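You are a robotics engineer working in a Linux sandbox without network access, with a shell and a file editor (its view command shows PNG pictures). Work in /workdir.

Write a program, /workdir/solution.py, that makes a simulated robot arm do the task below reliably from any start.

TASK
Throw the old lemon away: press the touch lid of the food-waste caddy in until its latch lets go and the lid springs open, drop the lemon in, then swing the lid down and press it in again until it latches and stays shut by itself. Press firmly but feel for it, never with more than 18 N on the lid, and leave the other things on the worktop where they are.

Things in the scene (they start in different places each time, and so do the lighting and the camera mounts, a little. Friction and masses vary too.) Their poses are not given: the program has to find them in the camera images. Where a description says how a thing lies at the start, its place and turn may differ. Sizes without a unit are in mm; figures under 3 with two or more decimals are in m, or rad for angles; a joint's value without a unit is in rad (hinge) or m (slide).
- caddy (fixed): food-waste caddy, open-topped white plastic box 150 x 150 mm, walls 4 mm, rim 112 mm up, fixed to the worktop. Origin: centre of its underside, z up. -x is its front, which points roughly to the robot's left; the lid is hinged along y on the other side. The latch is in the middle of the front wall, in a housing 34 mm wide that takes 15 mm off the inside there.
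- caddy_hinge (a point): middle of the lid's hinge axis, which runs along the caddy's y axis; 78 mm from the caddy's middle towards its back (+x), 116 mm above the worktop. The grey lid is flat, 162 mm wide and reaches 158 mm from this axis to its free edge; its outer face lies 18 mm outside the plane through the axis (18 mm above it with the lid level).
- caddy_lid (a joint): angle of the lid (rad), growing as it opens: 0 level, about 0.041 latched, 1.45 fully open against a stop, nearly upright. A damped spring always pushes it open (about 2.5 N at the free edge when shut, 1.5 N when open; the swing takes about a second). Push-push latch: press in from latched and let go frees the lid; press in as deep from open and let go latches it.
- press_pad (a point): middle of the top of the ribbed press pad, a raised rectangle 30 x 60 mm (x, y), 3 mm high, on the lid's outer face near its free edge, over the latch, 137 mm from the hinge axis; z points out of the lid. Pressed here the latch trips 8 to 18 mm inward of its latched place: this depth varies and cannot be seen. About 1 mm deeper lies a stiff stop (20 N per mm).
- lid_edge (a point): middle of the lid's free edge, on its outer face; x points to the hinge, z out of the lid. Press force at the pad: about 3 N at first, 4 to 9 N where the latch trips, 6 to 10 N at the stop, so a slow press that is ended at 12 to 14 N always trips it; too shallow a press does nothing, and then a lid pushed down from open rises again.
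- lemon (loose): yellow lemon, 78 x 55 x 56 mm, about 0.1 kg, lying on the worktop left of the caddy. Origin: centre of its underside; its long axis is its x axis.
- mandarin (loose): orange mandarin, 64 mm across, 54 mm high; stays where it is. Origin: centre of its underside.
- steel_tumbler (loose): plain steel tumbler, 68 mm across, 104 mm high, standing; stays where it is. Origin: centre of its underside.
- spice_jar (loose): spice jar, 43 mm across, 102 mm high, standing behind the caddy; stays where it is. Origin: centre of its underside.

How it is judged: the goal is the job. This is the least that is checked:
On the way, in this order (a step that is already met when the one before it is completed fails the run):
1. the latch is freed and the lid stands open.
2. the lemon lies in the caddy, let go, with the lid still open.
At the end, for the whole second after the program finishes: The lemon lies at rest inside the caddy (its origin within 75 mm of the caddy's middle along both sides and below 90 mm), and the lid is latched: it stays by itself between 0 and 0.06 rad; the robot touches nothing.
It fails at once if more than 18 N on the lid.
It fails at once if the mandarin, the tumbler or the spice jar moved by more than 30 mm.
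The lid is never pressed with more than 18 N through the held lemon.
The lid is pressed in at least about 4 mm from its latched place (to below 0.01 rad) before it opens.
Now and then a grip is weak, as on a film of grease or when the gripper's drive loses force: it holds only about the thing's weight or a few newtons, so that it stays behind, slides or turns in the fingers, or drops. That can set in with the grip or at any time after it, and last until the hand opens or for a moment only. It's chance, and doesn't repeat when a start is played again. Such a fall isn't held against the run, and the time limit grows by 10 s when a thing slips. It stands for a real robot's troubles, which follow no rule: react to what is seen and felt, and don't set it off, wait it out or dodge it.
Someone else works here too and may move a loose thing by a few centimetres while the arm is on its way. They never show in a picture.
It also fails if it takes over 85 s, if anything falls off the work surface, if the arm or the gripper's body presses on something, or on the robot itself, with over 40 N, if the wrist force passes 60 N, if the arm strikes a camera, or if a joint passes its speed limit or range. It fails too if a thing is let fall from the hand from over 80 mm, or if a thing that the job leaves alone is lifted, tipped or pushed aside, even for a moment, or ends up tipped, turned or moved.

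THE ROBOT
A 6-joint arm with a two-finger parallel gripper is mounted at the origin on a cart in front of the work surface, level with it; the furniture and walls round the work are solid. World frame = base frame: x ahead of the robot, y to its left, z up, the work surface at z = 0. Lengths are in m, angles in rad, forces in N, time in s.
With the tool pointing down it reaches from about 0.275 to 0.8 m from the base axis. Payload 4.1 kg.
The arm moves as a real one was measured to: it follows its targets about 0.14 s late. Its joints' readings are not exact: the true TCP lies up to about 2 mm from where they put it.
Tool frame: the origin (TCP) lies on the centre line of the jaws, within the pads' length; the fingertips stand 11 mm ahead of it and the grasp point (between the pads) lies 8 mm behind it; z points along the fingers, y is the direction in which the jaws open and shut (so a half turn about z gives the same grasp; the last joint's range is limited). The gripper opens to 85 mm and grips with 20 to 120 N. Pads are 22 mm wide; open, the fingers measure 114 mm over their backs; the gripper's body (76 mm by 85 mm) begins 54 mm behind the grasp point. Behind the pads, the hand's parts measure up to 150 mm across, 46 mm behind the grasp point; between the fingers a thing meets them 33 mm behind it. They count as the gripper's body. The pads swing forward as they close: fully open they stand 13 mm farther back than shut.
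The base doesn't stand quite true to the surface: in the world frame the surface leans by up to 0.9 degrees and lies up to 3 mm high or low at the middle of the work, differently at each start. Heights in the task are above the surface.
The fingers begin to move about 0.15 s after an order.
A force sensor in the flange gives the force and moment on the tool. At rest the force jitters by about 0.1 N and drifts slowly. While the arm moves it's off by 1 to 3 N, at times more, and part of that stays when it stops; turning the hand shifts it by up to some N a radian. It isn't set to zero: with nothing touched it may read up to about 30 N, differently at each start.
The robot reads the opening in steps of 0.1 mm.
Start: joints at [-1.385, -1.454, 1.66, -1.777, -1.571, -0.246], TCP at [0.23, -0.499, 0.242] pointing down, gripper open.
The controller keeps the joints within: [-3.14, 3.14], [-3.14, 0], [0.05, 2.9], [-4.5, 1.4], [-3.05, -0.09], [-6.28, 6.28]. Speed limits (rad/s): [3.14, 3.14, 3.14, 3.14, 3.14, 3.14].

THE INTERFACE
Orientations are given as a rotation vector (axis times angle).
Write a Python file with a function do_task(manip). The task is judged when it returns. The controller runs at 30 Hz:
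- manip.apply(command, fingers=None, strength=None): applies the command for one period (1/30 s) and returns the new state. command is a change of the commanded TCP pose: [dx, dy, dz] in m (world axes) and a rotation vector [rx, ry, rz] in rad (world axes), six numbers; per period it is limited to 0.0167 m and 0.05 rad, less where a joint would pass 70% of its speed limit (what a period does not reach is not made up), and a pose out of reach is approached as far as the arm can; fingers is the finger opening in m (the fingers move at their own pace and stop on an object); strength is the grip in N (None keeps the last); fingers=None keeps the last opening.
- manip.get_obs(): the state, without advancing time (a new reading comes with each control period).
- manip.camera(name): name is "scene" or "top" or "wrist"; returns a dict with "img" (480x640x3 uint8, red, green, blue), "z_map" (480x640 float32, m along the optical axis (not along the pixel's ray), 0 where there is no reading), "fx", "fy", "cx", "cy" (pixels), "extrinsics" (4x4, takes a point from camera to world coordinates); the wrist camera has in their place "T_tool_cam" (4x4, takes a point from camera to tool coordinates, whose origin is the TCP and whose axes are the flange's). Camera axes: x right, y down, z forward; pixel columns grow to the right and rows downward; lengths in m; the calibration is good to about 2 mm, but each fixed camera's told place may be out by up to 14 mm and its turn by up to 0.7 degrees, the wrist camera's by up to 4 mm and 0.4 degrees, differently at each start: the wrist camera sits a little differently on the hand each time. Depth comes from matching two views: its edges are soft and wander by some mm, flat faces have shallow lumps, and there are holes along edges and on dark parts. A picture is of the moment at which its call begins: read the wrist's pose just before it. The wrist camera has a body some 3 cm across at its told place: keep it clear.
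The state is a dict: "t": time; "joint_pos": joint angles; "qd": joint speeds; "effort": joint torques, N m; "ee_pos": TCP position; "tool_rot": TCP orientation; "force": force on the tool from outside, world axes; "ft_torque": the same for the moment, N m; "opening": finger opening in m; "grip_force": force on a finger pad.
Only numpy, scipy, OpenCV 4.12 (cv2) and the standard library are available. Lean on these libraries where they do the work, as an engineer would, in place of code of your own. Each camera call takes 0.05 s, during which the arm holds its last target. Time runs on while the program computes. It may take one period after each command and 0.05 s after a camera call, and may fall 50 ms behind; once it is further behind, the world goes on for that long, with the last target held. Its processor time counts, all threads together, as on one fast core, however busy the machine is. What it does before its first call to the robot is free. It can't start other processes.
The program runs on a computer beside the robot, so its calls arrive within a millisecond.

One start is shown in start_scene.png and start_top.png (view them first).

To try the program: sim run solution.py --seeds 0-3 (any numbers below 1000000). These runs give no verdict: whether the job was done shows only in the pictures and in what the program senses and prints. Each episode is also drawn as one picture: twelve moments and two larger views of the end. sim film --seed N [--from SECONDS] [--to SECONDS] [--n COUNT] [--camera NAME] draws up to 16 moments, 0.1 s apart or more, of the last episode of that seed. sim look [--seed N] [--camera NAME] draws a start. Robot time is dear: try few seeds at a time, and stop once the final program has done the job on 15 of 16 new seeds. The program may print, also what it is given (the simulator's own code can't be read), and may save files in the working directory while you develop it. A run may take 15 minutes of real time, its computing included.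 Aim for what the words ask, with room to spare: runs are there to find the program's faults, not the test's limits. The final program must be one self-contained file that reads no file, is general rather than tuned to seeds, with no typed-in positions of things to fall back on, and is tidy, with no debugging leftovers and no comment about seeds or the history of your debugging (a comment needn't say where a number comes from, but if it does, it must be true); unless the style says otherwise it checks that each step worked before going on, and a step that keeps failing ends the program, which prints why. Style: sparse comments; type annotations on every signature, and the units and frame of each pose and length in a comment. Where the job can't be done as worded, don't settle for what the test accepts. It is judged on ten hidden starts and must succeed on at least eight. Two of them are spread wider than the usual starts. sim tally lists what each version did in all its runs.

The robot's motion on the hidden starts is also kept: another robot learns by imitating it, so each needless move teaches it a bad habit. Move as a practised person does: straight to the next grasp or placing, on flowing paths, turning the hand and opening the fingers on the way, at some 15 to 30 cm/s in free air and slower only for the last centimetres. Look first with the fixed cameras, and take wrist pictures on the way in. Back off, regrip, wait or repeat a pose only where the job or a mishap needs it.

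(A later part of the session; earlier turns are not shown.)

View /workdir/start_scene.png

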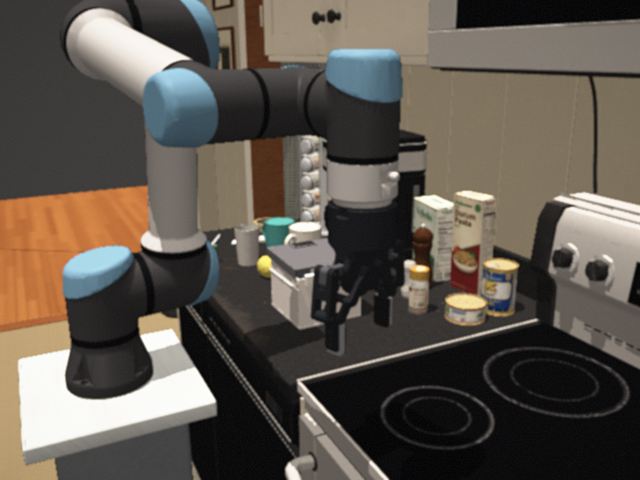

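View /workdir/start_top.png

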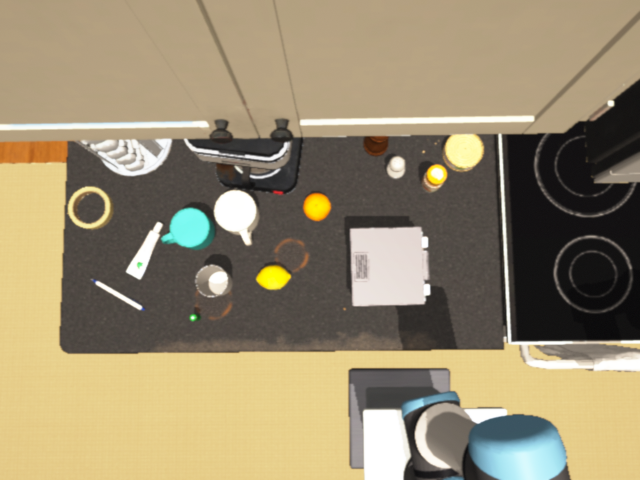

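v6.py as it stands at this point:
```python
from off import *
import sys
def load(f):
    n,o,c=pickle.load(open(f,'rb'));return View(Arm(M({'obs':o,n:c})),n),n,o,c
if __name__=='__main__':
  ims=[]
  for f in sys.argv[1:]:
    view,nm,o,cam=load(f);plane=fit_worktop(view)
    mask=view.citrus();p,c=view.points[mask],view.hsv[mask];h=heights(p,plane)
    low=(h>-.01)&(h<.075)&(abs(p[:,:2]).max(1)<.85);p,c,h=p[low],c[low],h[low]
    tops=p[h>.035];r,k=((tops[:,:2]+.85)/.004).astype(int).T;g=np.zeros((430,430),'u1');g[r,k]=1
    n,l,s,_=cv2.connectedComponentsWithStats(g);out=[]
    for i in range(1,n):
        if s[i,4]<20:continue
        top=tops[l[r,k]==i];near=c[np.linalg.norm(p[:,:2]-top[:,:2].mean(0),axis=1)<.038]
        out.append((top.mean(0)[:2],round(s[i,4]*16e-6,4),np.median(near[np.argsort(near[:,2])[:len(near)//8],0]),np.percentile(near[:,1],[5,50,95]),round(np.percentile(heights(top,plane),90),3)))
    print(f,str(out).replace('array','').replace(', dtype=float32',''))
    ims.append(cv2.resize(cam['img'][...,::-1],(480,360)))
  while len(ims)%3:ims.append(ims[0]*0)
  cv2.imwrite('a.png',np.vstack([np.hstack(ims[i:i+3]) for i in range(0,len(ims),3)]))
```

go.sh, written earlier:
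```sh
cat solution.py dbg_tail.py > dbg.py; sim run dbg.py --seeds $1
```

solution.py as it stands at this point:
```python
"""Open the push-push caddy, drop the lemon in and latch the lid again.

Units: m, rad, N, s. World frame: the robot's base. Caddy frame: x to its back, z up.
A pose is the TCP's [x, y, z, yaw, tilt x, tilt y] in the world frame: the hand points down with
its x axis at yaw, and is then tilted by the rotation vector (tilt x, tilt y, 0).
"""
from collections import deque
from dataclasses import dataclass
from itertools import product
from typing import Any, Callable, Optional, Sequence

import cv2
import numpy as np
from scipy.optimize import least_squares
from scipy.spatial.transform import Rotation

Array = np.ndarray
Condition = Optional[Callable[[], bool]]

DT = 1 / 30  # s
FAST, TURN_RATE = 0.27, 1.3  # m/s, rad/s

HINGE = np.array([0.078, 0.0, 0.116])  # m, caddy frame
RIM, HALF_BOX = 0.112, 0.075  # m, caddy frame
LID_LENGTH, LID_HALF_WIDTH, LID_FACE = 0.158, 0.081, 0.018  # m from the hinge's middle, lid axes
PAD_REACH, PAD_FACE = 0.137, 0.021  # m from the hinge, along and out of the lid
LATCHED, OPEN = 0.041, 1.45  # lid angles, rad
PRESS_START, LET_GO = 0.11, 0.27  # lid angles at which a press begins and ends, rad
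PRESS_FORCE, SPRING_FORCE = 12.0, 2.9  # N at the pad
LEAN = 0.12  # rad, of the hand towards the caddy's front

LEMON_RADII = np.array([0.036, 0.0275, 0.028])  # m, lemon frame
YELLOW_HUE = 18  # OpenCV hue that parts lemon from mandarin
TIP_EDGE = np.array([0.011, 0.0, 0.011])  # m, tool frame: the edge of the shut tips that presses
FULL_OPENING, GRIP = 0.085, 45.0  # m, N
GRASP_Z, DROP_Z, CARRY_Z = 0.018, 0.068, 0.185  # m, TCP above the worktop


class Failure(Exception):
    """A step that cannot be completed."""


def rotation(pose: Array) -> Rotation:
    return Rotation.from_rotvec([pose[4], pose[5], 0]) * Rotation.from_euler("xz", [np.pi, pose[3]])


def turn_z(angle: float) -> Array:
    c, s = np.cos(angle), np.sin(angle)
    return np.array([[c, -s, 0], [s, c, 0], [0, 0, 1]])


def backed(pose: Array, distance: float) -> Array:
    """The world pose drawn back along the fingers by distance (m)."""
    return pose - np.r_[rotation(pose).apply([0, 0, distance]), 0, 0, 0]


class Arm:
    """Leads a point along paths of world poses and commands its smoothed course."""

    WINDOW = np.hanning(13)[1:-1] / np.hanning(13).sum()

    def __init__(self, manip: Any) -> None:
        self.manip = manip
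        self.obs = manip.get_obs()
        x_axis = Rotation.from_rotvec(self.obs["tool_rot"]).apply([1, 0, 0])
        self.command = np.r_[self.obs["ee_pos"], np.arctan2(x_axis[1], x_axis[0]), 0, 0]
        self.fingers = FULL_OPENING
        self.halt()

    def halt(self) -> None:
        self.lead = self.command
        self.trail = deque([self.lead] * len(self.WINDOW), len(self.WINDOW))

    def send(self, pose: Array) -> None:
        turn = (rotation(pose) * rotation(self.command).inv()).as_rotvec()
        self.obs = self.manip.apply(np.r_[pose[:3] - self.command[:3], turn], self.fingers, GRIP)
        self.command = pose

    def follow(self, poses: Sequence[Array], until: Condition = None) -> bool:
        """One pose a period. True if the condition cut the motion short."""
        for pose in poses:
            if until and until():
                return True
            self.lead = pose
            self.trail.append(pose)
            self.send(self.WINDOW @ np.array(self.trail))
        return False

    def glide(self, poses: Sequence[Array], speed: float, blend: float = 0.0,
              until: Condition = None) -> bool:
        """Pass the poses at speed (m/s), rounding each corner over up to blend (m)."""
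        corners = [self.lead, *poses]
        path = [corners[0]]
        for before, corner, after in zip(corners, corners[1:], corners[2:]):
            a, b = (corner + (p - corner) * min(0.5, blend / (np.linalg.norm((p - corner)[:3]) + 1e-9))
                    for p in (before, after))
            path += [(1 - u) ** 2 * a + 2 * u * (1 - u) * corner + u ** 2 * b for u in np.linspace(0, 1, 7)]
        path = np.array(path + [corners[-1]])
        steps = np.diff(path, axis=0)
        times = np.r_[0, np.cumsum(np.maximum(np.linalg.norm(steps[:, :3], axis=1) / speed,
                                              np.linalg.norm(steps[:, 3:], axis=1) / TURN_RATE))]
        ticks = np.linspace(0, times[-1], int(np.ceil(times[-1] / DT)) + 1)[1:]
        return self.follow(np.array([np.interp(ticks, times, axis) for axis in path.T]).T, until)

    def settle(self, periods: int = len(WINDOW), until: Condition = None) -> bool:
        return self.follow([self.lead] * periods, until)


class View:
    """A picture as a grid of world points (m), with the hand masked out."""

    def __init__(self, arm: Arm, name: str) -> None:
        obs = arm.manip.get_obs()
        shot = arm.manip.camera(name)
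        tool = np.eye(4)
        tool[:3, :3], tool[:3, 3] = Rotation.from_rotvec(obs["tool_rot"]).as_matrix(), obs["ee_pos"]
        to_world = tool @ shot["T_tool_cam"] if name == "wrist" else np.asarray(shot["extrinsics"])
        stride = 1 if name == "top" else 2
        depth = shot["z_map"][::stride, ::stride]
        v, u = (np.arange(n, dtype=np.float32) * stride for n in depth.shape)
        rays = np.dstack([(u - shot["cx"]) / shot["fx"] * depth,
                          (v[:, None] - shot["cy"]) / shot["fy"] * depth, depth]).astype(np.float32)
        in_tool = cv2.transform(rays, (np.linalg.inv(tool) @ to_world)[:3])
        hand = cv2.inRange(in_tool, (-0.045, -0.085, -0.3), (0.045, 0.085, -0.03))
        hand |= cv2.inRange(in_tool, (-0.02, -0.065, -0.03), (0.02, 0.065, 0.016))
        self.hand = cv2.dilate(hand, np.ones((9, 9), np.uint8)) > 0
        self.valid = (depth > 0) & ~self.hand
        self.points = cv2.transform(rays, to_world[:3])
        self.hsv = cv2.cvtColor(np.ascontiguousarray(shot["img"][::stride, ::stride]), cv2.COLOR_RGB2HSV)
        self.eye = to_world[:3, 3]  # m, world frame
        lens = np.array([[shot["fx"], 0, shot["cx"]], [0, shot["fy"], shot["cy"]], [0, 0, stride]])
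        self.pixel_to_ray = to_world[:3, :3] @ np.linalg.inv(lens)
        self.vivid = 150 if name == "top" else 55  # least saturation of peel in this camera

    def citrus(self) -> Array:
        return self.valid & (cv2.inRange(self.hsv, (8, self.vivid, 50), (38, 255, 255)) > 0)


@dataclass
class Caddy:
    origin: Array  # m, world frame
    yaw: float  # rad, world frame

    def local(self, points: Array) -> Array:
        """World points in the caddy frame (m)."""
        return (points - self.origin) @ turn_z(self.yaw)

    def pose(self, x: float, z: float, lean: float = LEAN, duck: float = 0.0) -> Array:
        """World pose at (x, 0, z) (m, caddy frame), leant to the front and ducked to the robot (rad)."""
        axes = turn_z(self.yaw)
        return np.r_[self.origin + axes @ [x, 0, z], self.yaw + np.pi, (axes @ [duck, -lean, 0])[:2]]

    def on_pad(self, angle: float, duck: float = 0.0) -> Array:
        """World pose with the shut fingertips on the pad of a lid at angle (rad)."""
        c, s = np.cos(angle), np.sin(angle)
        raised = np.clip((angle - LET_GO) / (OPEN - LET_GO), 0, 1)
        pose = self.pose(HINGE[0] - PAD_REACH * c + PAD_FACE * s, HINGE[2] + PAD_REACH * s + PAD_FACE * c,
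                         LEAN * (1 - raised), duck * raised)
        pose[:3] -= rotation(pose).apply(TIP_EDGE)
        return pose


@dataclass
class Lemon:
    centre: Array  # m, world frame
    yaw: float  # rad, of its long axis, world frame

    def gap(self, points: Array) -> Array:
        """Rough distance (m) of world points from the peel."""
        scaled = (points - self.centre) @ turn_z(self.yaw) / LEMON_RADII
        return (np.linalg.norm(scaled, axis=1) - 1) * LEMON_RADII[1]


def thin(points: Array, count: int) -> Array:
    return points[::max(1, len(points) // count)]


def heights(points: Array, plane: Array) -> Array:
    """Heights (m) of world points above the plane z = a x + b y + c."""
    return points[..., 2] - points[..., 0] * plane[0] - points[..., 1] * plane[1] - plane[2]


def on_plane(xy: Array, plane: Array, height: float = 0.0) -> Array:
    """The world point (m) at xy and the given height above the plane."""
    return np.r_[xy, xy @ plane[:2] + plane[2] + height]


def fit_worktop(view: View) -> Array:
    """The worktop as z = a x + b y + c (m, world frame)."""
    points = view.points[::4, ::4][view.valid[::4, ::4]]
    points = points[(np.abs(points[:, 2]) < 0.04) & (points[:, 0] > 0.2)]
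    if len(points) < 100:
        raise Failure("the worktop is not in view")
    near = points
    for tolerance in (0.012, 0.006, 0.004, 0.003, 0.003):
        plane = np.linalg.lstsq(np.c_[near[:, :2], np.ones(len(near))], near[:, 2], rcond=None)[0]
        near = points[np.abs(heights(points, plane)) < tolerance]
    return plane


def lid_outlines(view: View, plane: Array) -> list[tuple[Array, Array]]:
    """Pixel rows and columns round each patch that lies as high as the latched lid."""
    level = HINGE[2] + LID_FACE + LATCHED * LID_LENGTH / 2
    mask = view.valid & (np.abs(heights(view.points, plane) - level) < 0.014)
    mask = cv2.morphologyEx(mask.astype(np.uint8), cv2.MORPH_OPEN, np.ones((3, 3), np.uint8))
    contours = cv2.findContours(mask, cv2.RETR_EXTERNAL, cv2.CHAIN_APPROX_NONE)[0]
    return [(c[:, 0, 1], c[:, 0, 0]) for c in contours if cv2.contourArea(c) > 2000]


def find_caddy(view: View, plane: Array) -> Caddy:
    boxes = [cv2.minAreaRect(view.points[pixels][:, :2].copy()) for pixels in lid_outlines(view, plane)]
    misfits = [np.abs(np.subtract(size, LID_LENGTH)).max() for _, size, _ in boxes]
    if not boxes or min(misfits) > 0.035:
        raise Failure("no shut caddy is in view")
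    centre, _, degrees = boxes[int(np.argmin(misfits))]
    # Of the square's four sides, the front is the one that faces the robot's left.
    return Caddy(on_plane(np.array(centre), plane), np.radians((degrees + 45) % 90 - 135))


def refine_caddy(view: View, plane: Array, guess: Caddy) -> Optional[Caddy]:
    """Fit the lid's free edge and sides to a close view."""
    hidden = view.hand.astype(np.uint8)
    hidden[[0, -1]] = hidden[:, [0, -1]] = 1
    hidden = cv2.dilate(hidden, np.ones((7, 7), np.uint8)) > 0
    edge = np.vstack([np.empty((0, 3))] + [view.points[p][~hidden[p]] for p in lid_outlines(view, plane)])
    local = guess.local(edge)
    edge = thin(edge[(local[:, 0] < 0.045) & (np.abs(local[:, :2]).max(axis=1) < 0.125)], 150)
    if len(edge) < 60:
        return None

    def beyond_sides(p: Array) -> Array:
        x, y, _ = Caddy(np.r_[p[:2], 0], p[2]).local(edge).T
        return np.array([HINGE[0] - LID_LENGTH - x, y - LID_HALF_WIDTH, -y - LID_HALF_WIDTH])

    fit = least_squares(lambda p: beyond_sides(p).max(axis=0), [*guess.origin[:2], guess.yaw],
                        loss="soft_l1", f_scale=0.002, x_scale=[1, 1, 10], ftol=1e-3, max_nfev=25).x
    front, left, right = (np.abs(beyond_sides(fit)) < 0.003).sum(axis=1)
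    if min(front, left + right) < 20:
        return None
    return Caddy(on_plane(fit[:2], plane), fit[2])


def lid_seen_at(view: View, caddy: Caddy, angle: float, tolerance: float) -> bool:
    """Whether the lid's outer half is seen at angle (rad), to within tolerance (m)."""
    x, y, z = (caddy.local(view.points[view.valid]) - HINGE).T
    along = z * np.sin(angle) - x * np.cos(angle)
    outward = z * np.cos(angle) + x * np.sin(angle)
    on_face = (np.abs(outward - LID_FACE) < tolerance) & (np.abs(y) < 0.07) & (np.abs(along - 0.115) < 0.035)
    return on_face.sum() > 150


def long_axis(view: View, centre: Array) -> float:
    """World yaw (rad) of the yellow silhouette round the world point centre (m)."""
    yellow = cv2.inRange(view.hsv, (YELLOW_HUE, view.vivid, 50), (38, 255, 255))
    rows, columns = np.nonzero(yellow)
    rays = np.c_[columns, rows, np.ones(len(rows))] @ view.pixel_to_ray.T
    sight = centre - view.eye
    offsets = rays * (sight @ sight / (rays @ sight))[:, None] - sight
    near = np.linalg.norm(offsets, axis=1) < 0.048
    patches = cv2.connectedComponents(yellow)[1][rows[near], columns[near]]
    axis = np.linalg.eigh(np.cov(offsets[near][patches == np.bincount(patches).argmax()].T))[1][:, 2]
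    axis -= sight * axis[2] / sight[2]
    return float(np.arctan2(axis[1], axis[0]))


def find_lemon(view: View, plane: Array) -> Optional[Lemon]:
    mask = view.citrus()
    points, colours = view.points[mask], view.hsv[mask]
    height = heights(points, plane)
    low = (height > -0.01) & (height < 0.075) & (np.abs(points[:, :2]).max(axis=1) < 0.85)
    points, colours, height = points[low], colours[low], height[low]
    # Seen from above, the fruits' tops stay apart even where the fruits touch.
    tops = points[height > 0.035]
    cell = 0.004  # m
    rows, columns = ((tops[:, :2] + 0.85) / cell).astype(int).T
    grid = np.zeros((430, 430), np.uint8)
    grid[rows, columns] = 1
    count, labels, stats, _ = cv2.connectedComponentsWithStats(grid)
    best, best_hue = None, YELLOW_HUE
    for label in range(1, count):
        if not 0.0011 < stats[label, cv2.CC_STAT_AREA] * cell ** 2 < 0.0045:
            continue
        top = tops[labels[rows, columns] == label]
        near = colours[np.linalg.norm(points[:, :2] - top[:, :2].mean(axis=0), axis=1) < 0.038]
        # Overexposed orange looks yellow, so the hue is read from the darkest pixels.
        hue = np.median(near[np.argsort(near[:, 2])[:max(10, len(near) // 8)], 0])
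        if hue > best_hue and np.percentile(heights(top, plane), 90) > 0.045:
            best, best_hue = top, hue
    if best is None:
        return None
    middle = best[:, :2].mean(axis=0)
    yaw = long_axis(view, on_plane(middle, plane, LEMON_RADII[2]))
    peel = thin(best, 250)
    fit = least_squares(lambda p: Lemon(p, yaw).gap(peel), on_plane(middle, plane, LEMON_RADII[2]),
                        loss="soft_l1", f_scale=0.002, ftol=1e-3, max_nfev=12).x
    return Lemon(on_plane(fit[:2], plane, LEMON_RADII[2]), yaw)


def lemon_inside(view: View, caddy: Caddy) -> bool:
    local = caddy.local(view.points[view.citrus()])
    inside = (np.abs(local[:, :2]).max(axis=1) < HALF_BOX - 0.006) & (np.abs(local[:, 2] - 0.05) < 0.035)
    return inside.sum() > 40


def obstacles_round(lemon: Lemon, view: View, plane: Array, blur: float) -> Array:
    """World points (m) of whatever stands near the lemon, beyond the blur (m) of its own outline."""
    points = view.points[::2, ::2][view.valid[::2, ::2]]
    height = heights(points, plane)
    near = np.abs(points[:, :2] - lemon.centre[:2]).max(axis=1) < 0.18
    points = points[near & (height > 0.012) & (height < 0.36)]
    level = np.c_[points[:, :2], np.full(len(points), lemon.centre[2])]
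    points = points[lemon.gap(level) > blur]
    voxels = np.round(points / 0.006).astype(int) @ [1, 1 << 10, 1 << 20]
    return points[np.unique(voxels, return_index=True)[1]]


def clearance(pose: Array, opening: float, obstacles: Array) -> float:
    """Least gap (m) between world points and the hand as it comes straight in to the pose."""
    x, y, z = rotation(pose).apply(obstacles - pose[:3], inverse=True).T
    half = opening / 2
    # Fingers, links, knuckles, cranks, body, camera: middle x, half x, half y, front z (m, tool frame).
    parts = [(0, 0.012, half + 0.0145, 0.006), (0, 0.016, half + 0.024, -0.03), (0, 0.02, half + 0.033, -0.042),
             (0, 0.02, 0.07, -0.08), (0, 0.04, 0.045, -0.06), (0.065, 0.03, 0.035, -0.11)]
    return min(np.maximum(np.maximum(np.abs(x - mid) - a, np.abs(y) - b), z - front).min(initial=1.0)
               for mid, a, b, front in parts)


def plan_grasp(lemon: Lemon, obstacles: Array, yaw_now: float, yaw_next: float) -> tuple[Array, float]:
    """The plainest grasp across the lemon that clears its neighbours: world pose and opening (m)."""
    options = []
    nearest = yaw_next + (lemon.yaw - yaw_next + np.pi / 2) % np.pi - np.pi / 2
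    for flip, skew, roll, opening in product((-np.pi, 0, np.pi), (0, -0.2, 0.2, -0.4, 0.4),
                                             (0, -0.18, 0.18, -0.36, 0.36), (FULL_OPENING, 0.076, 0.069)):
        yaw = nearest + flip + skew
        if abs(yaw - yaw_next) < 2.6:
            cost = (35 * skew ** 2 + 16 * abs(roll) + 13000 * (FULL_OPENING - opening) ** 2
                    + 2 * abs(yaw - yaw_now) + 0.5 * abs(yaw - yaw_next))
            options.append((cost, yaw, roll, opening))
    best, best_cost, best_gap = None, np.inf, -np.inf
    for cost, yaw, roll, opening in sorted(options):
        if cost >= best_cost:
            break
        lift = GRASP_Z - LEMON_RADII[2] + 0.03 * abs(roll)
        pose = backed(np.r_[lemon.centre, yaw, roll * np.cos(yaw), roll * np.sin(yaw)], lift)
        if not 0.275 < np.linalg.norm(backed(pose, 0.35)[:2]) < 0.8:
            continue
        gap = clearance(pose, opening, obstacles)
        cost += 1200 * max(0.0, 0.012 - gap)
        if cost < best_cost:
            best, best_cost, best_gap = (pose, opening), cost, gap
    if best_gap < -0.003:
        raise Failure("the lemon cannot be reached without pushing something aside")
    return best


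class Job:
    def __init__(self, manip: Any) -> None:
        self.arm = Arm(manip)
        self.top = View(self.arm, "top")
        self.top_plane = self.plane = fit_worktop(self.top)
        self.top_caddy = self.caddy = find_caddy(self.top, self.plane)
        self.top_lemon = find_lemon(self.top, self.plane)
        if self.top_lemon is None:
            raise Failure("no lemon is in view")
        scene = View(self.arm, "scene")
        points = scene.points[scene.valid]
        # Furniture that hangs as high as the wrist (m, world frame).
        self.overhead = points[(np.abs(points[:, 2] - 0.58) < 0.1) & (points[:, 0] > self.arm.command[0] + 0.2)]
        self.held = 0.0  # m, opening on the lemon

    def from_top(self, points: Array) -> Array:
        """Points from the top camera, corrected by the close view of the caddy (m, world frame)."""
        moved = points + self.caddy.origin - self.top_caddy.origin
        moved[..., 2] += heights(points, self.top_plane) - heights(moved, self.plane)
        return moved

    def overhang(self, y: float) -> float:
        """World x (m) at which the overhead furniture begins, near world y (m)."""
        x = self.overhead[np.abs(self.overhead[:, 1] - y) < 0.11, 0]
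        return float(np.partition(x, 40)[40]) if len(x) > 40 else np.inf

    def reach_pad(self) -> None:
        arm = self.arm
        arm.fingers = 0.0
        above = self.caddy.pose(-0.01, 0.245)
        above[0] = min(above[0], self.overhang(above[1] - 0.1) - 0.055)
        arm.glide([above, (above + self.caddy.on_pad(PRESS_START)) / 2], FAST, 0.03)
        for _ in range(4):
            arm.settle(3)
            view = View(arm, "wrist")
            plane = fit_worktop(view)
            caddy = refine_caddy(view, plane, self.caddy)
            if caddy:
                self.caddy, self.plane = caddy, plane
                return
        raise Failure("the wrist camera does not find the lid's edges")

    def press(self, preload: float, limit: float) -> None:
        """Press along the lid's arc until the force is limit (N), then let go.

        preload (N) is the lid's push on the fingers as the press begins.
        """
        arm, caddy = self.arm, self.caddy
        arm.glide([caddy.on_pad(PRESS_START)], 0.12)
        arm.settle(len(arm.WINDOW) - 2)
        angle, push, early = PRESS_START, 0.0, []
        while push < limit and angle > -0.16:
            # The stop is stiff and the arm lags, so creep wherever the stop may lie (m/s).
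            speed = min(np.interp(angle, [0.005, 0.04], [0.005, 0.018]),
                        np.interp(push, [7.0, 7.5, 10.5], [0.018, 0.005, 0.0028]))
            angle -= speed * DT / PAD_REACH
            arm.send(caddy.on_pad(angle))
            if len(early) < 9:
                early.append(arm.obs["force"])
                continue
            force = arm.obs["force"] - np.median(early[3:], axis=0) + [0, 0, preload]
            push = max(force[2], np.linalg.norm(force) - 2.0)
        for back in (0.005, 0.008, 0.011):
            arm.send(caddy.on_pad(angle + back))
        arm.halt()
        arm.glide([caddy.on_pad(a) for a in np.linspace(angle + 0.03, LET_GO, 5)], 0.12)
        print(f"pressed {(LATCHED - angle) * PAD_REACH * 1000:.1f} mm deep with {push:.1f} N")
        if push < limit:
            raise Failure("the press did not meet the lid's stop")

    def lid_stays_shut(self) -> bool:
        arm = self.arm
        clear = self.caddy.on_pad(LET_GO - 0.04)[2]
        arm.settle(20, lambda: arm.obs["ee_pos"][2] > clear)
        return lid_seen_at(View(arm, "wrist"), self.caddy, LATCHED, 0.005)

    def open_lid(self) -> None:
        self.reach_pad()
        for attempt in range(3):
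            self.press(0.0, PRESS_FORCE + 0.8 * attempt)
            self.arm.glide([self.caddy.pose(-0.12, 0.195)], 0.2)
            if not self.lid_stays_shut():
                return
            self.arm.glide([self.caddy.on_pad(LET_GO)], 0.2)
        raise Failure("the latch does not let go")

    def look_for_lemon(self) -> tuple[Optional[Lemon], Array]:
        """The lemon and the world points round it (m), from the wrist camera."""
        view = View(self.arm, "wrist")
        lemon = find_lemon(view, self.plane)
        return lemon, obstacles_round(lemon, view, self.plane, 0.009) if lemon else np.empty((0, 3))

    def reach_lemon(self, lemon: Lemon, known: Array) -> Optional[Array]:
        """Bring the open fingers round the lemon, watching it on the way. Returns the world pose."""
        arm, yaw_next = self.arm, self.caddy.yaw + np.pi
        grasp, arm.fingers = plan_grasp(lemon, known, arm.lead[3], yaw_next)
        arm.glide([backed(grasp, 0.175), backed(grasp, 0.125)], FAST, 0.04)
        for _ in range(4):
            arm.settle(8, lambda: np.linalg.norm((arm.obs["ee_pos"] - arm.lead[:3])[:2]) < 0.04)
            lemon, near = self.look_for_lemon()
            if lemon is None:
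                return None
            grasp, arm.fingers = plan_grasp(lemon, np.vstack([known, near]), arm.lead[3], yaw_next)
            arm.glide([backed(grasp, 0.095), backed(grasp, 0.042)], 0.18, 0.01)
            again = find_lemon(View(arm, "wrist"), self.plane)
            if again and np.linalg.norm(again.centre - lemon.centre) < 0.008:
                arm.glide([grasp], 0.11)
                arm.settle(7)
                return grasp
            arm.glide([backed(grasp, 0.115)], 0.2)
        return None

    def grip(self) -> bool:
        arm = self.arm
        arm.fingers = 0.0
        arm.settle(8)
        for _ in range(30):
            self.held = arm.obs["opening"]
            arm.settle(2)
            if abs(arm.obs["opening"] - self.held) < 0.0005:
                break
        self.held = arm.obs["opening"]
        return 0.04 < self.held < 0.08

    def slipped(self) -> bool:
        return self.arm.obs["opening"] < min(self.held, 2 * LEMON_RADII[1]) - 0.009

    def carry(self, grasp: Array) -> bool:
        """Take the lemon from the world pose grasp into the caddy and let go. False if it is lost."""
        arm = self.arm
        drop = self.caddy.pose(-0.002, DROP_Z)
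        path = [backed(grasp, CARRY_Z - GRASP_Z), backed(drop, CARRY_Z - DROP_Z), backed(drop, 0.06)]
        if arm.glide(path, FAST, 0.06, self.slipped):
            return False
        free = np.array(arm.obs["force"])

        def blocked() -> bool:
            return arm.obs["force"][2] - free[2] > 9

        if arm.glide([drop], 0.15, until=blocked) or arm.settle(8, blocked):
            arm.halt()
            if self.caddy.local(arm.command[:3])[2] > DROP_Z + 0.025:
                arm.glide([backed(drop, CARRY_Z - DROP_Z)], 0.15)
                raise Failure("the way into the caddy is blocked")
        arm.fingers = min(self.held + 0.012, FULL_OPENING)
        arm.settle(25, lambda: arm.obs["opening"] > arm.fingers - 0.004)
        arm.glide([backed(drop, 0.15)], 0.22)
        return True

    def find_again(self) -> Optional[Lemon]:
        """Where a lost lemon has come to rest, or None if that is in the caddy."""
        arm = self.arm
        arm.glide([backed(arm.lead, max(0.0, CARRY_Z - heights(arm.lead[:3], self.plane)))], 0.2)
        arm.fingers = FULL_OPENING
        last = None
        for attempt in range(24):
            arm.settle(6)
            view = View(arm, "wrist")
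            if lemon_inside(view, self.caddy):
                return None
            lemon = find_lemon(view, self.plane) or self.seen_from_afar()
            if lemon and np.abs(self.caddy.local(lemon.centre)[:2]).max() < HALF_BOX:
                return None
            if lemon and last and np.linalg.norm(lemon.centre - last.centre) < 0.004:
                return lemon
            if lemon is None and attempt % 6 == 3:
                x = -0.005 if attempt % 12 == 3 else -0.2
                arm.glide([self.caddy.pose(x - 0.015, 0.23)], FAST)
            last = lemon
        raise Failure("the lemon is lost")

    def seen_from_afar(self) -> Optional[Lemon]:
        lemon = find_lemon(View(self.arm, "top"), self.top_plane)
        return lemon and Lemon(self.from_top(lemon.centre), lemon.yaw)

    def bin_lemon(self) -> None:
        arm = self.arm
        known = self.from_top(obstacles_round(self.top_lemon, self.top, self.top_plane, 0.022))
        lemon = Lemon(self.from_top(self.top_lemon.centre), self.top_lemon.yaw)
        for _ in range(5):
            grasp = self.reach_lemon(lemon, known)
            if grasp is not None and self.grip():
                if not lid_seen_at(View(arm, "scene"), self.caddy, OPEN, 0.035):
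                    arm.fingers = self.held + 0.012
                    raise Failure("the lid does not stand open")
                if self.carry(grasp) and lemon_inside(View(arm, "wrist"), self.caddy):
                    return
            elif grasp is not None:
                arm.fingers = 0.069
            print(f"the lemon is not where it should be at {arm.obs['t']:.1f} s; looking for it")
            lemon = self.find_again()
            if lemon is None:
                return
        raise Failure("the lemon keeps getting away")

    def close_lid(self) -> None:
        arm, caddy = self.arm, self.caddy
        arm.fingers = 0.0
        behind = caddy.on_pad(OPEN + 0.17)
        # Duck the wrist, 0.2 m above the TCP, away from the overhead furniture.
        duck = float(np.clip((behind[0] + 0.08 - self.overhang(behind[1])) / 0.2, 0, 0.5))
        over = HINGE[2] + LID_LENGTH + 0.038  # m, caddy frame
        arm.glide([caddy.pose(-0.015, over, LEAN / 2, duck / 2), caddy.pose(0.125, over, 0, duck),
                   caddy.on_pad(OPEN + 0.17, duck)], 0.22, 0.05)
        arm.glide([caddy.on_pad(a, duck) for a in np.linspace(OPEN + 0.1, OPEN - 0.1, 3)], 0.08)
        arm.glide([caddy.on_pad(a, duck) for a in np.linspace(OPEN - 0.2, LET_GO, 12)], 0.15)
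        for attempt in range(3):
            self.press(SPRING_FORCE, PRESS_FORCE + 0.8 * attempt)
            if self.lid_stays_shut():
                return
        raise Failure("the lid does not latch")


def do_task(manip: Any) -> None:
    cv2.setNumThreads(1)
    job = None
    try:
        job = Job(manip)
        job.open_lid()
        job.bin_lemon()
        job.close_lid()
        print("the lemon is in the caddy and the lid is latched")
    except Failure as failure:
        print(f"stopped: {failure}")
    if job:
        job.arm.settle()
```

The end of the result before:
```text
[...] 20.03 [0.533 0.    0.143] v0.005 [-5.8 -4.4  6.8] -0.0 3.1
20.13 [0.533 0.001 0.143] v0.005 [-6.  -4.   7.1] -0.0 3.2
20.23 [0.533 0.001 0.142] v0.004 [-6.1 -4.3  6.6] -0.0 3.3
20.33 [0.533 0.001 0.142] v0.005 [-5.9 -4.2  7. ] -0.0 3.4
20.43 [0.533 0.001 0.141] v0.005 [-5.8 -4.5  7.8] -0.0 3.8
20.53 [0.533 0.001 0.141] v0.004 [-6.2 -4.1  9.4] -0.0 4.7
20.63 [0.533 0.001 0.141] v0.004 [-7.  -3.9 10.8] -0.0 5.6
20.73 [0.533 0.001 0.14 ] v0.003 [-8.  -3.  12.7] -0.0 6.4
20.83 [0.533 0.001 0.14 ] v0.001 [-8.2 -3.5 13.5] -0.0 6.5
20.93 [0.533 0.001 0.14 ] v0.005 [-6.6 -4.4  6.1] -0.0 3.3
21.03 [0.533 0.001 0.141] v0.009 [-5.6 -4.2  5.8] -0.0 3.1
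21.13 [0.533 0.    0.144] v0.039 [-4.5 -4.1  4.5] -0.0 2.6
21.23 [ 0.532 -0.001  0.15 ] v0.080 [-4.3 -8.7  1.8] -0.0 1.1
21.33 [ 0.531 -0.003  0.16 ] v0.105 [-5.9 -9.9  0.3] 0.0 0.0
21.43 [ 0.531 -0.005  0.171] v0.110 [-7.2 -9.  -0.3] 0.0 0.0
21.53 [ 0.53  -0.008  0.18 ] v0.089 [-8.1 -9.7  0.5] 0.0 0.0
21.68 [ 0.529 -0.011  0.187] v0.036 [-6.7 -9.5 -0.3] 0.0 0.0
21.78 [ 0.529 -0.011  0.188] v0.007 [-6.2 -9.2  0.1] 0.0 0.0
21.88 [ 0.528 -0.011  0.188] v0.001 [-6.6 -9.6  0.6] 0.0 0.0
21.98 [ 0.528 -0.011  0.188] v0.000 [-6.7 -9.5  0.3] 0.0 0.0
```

```bash
cd /workdir; python3 - <<'E'
s=open('solution.py').read()
def rep(a,b):
    global s
    assert s.count(a)==1,a
    s=s.replace(a,b)
def between(a,b,new):
    global s
    i=s.index(a);j=s.index(b,i);s=s[:i]+new+s[j:]
rep("YELLOW_HUE = 18","YELLOW_HUE = 19")
rep("0.085, 45.0","0.085, 32.0")
rep("(height > -0.01) & (height < 0.075)","(height > 0.02) & (height < 0.075)")
between("        # Overexposed orange","            best, best_hue = top",'''        # Overexposed orange looks yellow, so a fruit is judged by its reddest pixels.
        hue = np.percentile(near[:, 0], 5) if len(near) else 0
        if hue > best_hue and np.percentile(heights(top, plane), 75) > 0.043:
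''')
rep("(YELLOW_HUE, view.vivid, 50)","(YELLOW_HUE + 1, view.vivid + 20, 50)")
rep("        self.points = cv2","        self.depth = depth\n        self.points = cv2")
rep('''(38, 255, 255)) > 0)

''','''(38, 255, 255)) > 0)

    def sees_through(self, points: Array) -> Array:
        """Which world points (m) lie in space that this picture shows to be empty."""
        u, v, depth = np.linalg.solve(self.pixel_to_ray, (points - self.eye).T)
        nearest = cv2.erode(np.where(self.hand, 0, self.depth), np.ones((3, 3), np.uint8))
        seen = map_coordinates(nearest, np.array([v, u]) / np.maximum(depth, 1e-3), order=0)
        return (depth > 0) & (seen > depth + 0.015)

''')
rep("from scipy.optimize","from scipy.ndimage import map_coordinates\nfrom scipy.optimize")
rep('''        return pose


@dataclass
class Lemon''','''        return pose

    def outline(self) -> Array:
        """World points (m) on the rim and the open lid."""
        span = np.linspace(-1, 1, 12)
        rim = [(*(HALF_BOX * np.array(xy)), RIM) for u in span for xy in ((u, -1), (u, 1), (-1, u))]
        lid = [(HINGE[0] - 0.01, LID_HALF_WIDTH * u, HINGE[2] + LID_LENGTH) for u in span]
        return np.array(rim + lid) @ turn_z(self.yaw).T + self.origin


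@dataclass
class Lemon''')
between("        angle, push, early = PRESS_START","        arm.halt()\n        arm.glide([caddy.on_pad(a)",'''        angle, push, early = PRESS_START, 0.0, []
        creep_from = LATCHED - 0.045  # rad
        give = np.zeros(6)  # m, world frame: yields to friction on the pad
        while push < limit and angle > -0.18:
            # The stop is stiff and the arm lags, so creep wherever the stop may lie (m/s).
            if self.touch is not None:
                creep_from = max(self.touch - 0.012, LATCHED - 0.045)
            speed = min(np.interp(angle - creep_from, [0.0, 0.015], [0.0055, 0.016]),
                        np.interp(push, [7.0, 7.5, 10.5], [0.016, 0.0055, 0.0028]))
            angle -= speed * DT / PAD_REACH
            arm.send(caddy.on_pad(angle) + give)
            felt = np.r_[arm.obs["force"], 2 * arm.obs["grip_force"]]  # N: world axes, then both pads
            if len(early) < 10:
                early.append(felt)
                continue
            felt += [0, 0, preload, preload] - np.median(early[3:], axis=0)
            push = max(felt[2], np.linalg.norm(felt[:3]) - 2.0, felt[3] - 0.5)
            give[:2] = np.clip(give[:2] + 1.2e-5 * felt[:2], -0.002, 0.002)
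            if self.touch is None and push > 1.6:
                self.touch = angle
        for back in (0.005, 0.008, 0.011):
            arm.send(caddy.on_pad(angle + back) + give)
''')
rep("        self.held = 0.0  #","        self.touch: Optional[float] = None  # rad, commanded lid angle at which the latched pad was felt\n        self.held = 0.0  #")
between("    def look_for_lemon","    def reach_lemon","")
between("            lemon, near = self.look_for_lemon()","            arm.glide([backed(grasp, 0.095)",'''            view = View(arm, "wrist")
            plane = fit_worktop(view)
            lemon = find_lemon(view, plane)
            if lemon is None or np.linalg.norm(lemon.centre - grasp[:3]) > 0.09:
                return None
            known = known[~view.sees_through(known)]
            obstacles = np.vstack([known, outline, obstacles_round(lemon, view, plane, 0.009)])
            grasp, arm.fingers = plan_grasp(lemon, obstacles, arm.lead[3], yaw_next)
''')
rep('''        grasp, arm.fingers = plan_grasp(lemon, known, arm''','''        outline = self.caddy.outline()
        grasp, arm.fingers = plan_grasp(lemon, np.vstack([known, outline]), arm''')
rep('find_lemon(View(arm, "wrist"), self.plane)','find_lemon(View(arm, "wrist"), plane)')
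rep('''    if best_gap < -0.003:
        raise Failure("the lemon cannot be reached without pushing something aside")''','''    if best is None:
        raise Failure("the lemon is out of reach")''')
rep("best, best_cost, best_gap = None, np.inf, -np.inf","best, best_cost = None, np.inf")
rep("best, best_cost, best_gap = (pose, opening), cost, gap","best, best_cost = (pose, opening), cost")
rep('''        gap = clearance(pose, opening, obstacles)
        cost += 1200 * max(0.0, 0.012 - gap)''','''        cost += 0.15 * max(0.0, 13 - 1000 * clearance(pose, opening, obstacles)) ** 2''')
rep('''            arm.glide([backed(grasp, 0.095)''','''            if clearance(grasp, arm.fingers, obstacles) < -0.004:
                raise Failure("the lemon cannot be reached without pushing something aside")
            arm.glide([backed(grasp, 0.095)''')
rep('''        arm = self.arm
        arm.fingers = 0.0
        arm.settle(8)''','''        arm = self.arm
        opening, arm.fingers = arm.fingers, 0.0
        arm.settle(8)''')
rep("        return 0.04 < self.held < 0.08\n",'''        if 0.04 < self.held < 0.08 and arm.obs["grip_force"] > GRIP / 3:
            return True
        arm.fingers = opening
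        arm.settle(4)
        return False
''')
rep('''            elif grasp is not None:
                arm.fingers = 0.069
''','')
open('solution.py','w').write(s)
E
cat > v9.py <<'E'
from v6 import *
q=[-1.3851,-1.4535,1.66,-1.7773]
print('wrist axis above TCP',.1625-.425*np.sin(q[1])-.3922*np.sin(q[1]+q[2])-.2423)
for f in sorted(glob.glob('data/s_*')):
    v=View(Arm(M(pickle.load(open(f,'rb')))),'scene');p=v.points[v.valid]
    w=p[np.linalg.norm(p[:,:2]-[.23,-.5],axis=1)<.05];c=p[(abs(p[:,0]-.63)<.05)&(abs(p[:,1]-.15)<.2)&(p[:,2]>.4)]
    print(np.sort(w[:,2])[-10].round(3)-.242,np.sort(c[:,2])[[5,20]],np.median(c[:,0]))
v=load('data/p_378996_04.pkl')[0];t=time.process_time();pl=fit_worktop(v);L=find_lemon(v,pl);ob=obstacles_round(L,v,pl,.009);t1=time.process_time();g=plan_grasp(L,ob,2.97,1.27);print(g,clearance(*g,ob),len(ob),t1-t,time.process_time()-t1,v.sees_through(ob).mean(),v.sees_through(ob+[0,0,.03]).mean(),v.sees_through(ob[:0]))
E
OPENBLAS_NUM_THREADS=1 python3 v9.py
```

```text
wrist axis above TCP 0.2618647528841278
0.311 [0.528 0.533] 0.6072107
0.314 [0.535 0.542] 0.63029
0.30800003 [0.531 0.54 ] 0.6123994
0.315 [0.534 0.538] 0.6392709
0.314 [0.535 0.55 ] 0.62497574
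0.315 [0.543 0.55 ] 0.6119855
0.324 [0.547 0.552] 0.6209611
0.324 [0.545 0.55 ] 0.6265455
0.32600003 [0.55  0.555] 0.63149464
0.32600003 [0.552 0.556] 0.6291361
0.32200003 [0.533 0.536] 0.6226678
0.315 [0.537 0.544] 0.6335704
(array([ 0.585,  0.305,  0.018,  2.655, -0.   ,  0.   ]), 0.076) 0.008280555073125362 1281 0.009453078000000004 0.009230493999999978 0.0 0.00234192037470726 []
```

```bash
cd /workdir; sed -i 's#LEAN / 2, duck / 2#LEAN / 2, duck#' solution.py; rm data/p_407016*; sh go.sh 1 | cut -c1-170; sh go.sh 4-10 | cut -c1-220 | grep -v -E "find_caddy|lid_seen|drawn"
```

```text
seed 1: ran (24.93 s)
  peaks (forces smoothed over 0.04 s; joint_speed as a share of its limit): {'wrist_N': 12.47, 'joint_speed': 0.29}
  printed:
    0.05 find_caddy Caddy(origin=array([ 0.5037,  0.0157, -0.0091]), yaw=-1.2744338684469672)
    0.05 find_lemon Lemon(centre=array([0.4772, 0.2277, 0.0199]), yaw=1.8332225371197217)
    2.72 refine_caddy Caddy(origin=array([ 0.5132, -0.0062,  0.0036]), yaw=-1.2567508808061945)
    pressed 17.6 mm deep with 12.1 N
    7.47 lid_seen_at False
    7.47 plan_grasp (array([ 0.4867,  0.2059,  0.0189,  1.8332, -0.    ,  0.    ]), 0.085) 0.0136
    8.05 find_lemon Lemon(centre=array([0.4866, 0.2063, 0.0305]), yaw=1.7931069513005606)
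    8.05 plan_grasp (array([ 0.4866,  0.2063,  0.0205,  1.7931, -0.    ,  0.    ]), 0.085) 0.0121
    8.57 find_lemon Lemon(centre=array([0.4861, 0.207 , 0.0305]), yaw=-1.3588115111934902)
    9.72 lid_seen_at True
    the lemon is not where it should be at 10.2 s; looking for it
    10.67 lemon_inside False
    10.67 find_lemon Lemon(centre=array([0.4853, 0.204 , 0.0289]), yaw=1.8637109111152546)
    10.92 lemon_inside False
    10.92 find_lemon Lemon(centre=array([0.4853, 0.204 , 0.0289]), yaw=-1.2725190509829158)
    10.92 plan_grasp (array([ 0.4853,  0.204 ,  0.0189,  1.8691, -0.    ,  0.    ]), 0.085) 0.0143
    11.20 find_lemon Lemon(centre=array([0.4856, 0.2036, 0.0307]), yaw=1.8675282822918642)
    11.20 plan_grasp (array([ 0.4856,  0.2036,  0.0207,  1.8675, -0.    ,  0.    ]), 0.085) 0.0147
    11.72 find_lemon Lemon(centre=array([0.4854, 0.204 , 0.0307]), yaw=1.8670091213462199)
    12.87 lid_seen_at True
    15.95 lemon_inside True
    pressed 18.0 mm deep with 12.0 N
    23.27 lid_seen_at True
    the lemon is in the caddy and the lid is latched
    log 407016
seed 1 drawn, picture: /workdir/pics/film_18_1.png
1 run
seed 4: ran (22.68 s)
  peaks (forces smoothed over 0.04 s; joint_speed as a share of its limit): {'wrist_N': 13.03, 'joint_speed': 0.24}
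  printed:
    0.05 find_lemon Lemon(centre=array([0.4275, 0.4046, 0.022 ]), yaw=-1.8321146461893876)
    2.52 refine_caddy Caddy(origin=array([ 0.5085, -0.0149,  0.0041]), yaw=-1.8641966025034162)
    pressed 15.4 mm deep with 12.6 N
    7.00 plan_grasp (array([0.4392, 0.3942, 0.0138, 1.3095, 0.    , 0.    ]), 0.085) 0.0152
    8.38 find_lemon Lemon(centre=array([0.4399, 0.4007, 0.0301]), yaw=-1.8281488080331312)
    8.38 plan_grasp (array([0.4399, 0.4007, 0.0201, 1.1134, 0.    , 0.    ]), 0.085) 0.0222
    8.90 find_lemon Lemon(centre=array([0.4391, 0.401 , 0.0301]), yaw=1.305363619296469)
    13.97 lemon_inside True
    pressed 15.9 mm deep with 12.3 N
    the lemon is in the caddy and the lid is latched
    log 405710
seed 5: ran (22.05 s)
  peaks (forces smoothed over 0.04 s; joint_speed as a share of its limit): {'wrist_N': 13.25, 'joint_speed': 0.26}
  printed:
    0.05 find_lemon Lemon(centre=array([0.5256, 0.1567, 0.0217]), yaw=-1.734537284954491)
    2.45 refine_caddy Caddy(origin=array([ 0.4958, -0.0294, -0.0038]), yaw=-1.724598098986525)
    pressed 17.8 mm deep with 12.3 N
    7.57 plan_grasp (array([0.5328, 0.1507, 0.0132, 1.4071, 0.    , 0.    ]), 0.085) 0.039
    8.02 find_lemon Lemon(centre=array([0.5292, 0.1592, 0.0251]), yaw=-1.7584247973851161)
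    8.02 plan_grasp (array([0.5292, 0.1592, 0.0151, 1.3832, 0.    , 0.    ]), 0.085) 0.0354
    8.53 find_lemon Lemon(centre=array([0.5286, 0.1597, 0.0251]), yaw=-1.6618445449869232)
    12.70 lemon_inside True
    pressed 18.2 mm deep with 12.1 N
    the lemon is in the caddy and the lid is latched
    log 370687
seed 6: ran (23.85 s)
  peaks (forces smoothed over 0.04 s; joint_speed as a share of its limit): {'wrist_N': 16.27, 'joint_speed': 0.37}
  printed:
    0.05 find_lemon Lemon(centre=array([0.3914, 0.3068, 0.0286]), yaw=-2.1976775334986653)
    2.55 refine_caddy Caddy(origin=array([0.4843, 0.0128, 0.0077]), yaw=-1.660177524614792)
    pressed 21.1 mm deep with 12.1 N
    8.00 plan_grasp (array([0.3918, 0.3073, 0.0219, 0.9439, 0.    , 0.    ]), 0.085) 0.0674
    8.98 find_lemon Lemon(centre=array([0.3929, 0.3065, 0.0361]), yaw=-2.2106840308304676)
    8.98 plan_grasp (array([0.3929, 0.3065, 0.0261, 0.9309, 0.    , 0.    ]), 0.085) 0.0716
    9.50 find_lemon Lemon(centre=array([0.3922, 0.3068, 0.0361]), yaw=-2.2144796047286928)
    14.13 lemon_inside True
    pressed 21.6 mm deep with 12.1 N
    the lemon is in the caddy and the lid is latched
    log 389946
seed 7: ran (24.68 s)
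  peaks (forces smoothed over 0.04 s; joint_speed as a share of its limit): {'wrist_N': 14.65, 'joint_speed': 0.54}
  printed:
    0.05 find_lemon Lemon(centre=array([0.4516, 0.2225, 0.033 ]), yaw=-2.815504031627719)
    2.38 refine_caddy Caddy(origin=array([ 0.4534, -0.0372,  0.0008]), yaw=-1.7598604669136273)
    pressed 23.6 mm deep with 12.3 N
    8.43 plan_grasp (array([0.4453, 0.2173, 0.0157, 0.3261, 0.    , 0.    ]), 0.085) 0.0683
    9.45 find_lemon Lemon(centre=array([0.4503, 0.2207, 0.0299]), yaw=0.31338125869616495)
    9.45 plan_grasp (array([0.4503, 0.2207, 0.0199, 0.3134, 0.    , 0.    ]), 0.085) 0.0713
    9.97 find_lemon Lemon(centre=array([0.4502, 0.2216, 0.0299]), yaw=-2.8346344178459084)
    14.40 lemon_inside True
    pressed 24.2 mm deep with 12.2 N
    the lemon is in the caddy and the lid is latched
    log 378943
seed 8: ran (23.12 s)
  peaks (forces smoothed over 0.04 s; joint_speed as a share of its limit): {'wrist_N': 14.45, 'joint_speed': 0.52}
  printed:
    0.05 find_lemon Lemon(centre=array([0.3596, 0.2326, 0.0352]), yaw=-2.763063577778027)
    2.68 refine_caddy Caddy(origin=array([ 0.4487,  0.045 , -0.0011]), yaw=-1.3716029451175245)
    pressed 16.3 mm deep with 12.8 N
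    7.70 plan_grasp (array([0.359 , 0.2341, 0.0146, 0.3785, 0.    , 0.    ]), 0.085) 0.0407
    8.95 find_lemon Lemon(centre=array([0.3584, 0.2389, 0.0274]), yaw=0.34600834724429413)
    8.95 plan_grasp (array([0.3584, 0.2389, 0.0174, 0.346 , 0.    , 0.    ]), 0.085) 0.0468
    9.47 find_lemon Lemon(centre=array([0.3582, 0.2399, 0.0274]), yaw=-2.7994107155345023)
    14.03 lemon_inside True
    pressed 16.7 mm deep with 12.0 N
    the lemon is in the caddy and the lid is latched
    log 376465
seed 9: ran (21.98 s)
  peaks (forces smoothed over 0.04 s; joint_speed as a share of its limit): {'wrist_N': 12.64, 'joint_speed': 0.46}; upsets: ['lemon was moved 22 mm at 4.5 s']
  printed:
    0.05 find_lemon Lemon(centre=array([0.4468, 0.2956, 0.0279]), yaw=-1.957087078482192)
    2.88 refine_caddy Caddy(origin=array([0.4269, 0.1126, 0.004 ]), yaw=-1.378923922580513)
    pressed 17.4 mm deep with 12.3 N
    7.67 plan_grasp (array([0.4351, 0.2859, 0.0208, 1.1845, 0.    , 0.    ]), 0.085) 0.0272
    8.32 find_lemon Lemon(centre=array([0.4181, 0.279 , 0.0309]), yaw=-1.9605643649875315)
    8.32 plan_grasp (array([0.4181, 0.279 , 0.0209, 1.181 , 0.    , 0.    ]), 0.085) 0.0201
    8.87 find_lemon Lemon(centre=array([0.4172, 0.2786, 0.0309]), yaw=-1.8844947274739723)
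    12.93 lemon_inside True
    pressed 18.1 mm deep with 12.4 N
    the lemon is in the caddy and the lid is latched
    log 387434
seed 10: ran (22.55 s)
  peaks (forces smoothed over 0.04 s; joint_speed as a share of its limit): {'wrist_N': 13.68, 'joint_speed': 0.27}
  printed:
    0.05 find_lemon Lemon(centre=array([0.4272, 0.3842, 0.0286]), yaw=1.9046937710399638)
    2.38 refine_caddy Caddy(origin=array([ 0.4554, -0.037 ,  0.0018]), yaw=-1.8145690470192088)
    pressed 16.5 mm deep with 12.7 N
    6.97 plan_grasp (array([ 0.4259,  0.3729,  0.0151,  1.9047, -0.    ,  0.    ]), 0.085) 0.0257
    8.32 find_lemon Lemon(centre=array([0.4281, 0.3713, 0.0304]), yaw=1.900477760967582)
    8.32 plan_grasp (array([ 0.4281,  0.3713,  0.0204,  1.9005, -0.    ,  0.    ]), 0.085) 0.0218
    8.80 find_lemon Lemon(centre=array([0.4282, 0.3713, 0.0304]), yaw=1.8948138118659457)
    13.77 lemon_inside True
    pressed 16.8 mm deep with 12.0 N
    the lemon is in the caddy and the lid is latched
    log 398202
7 run
```

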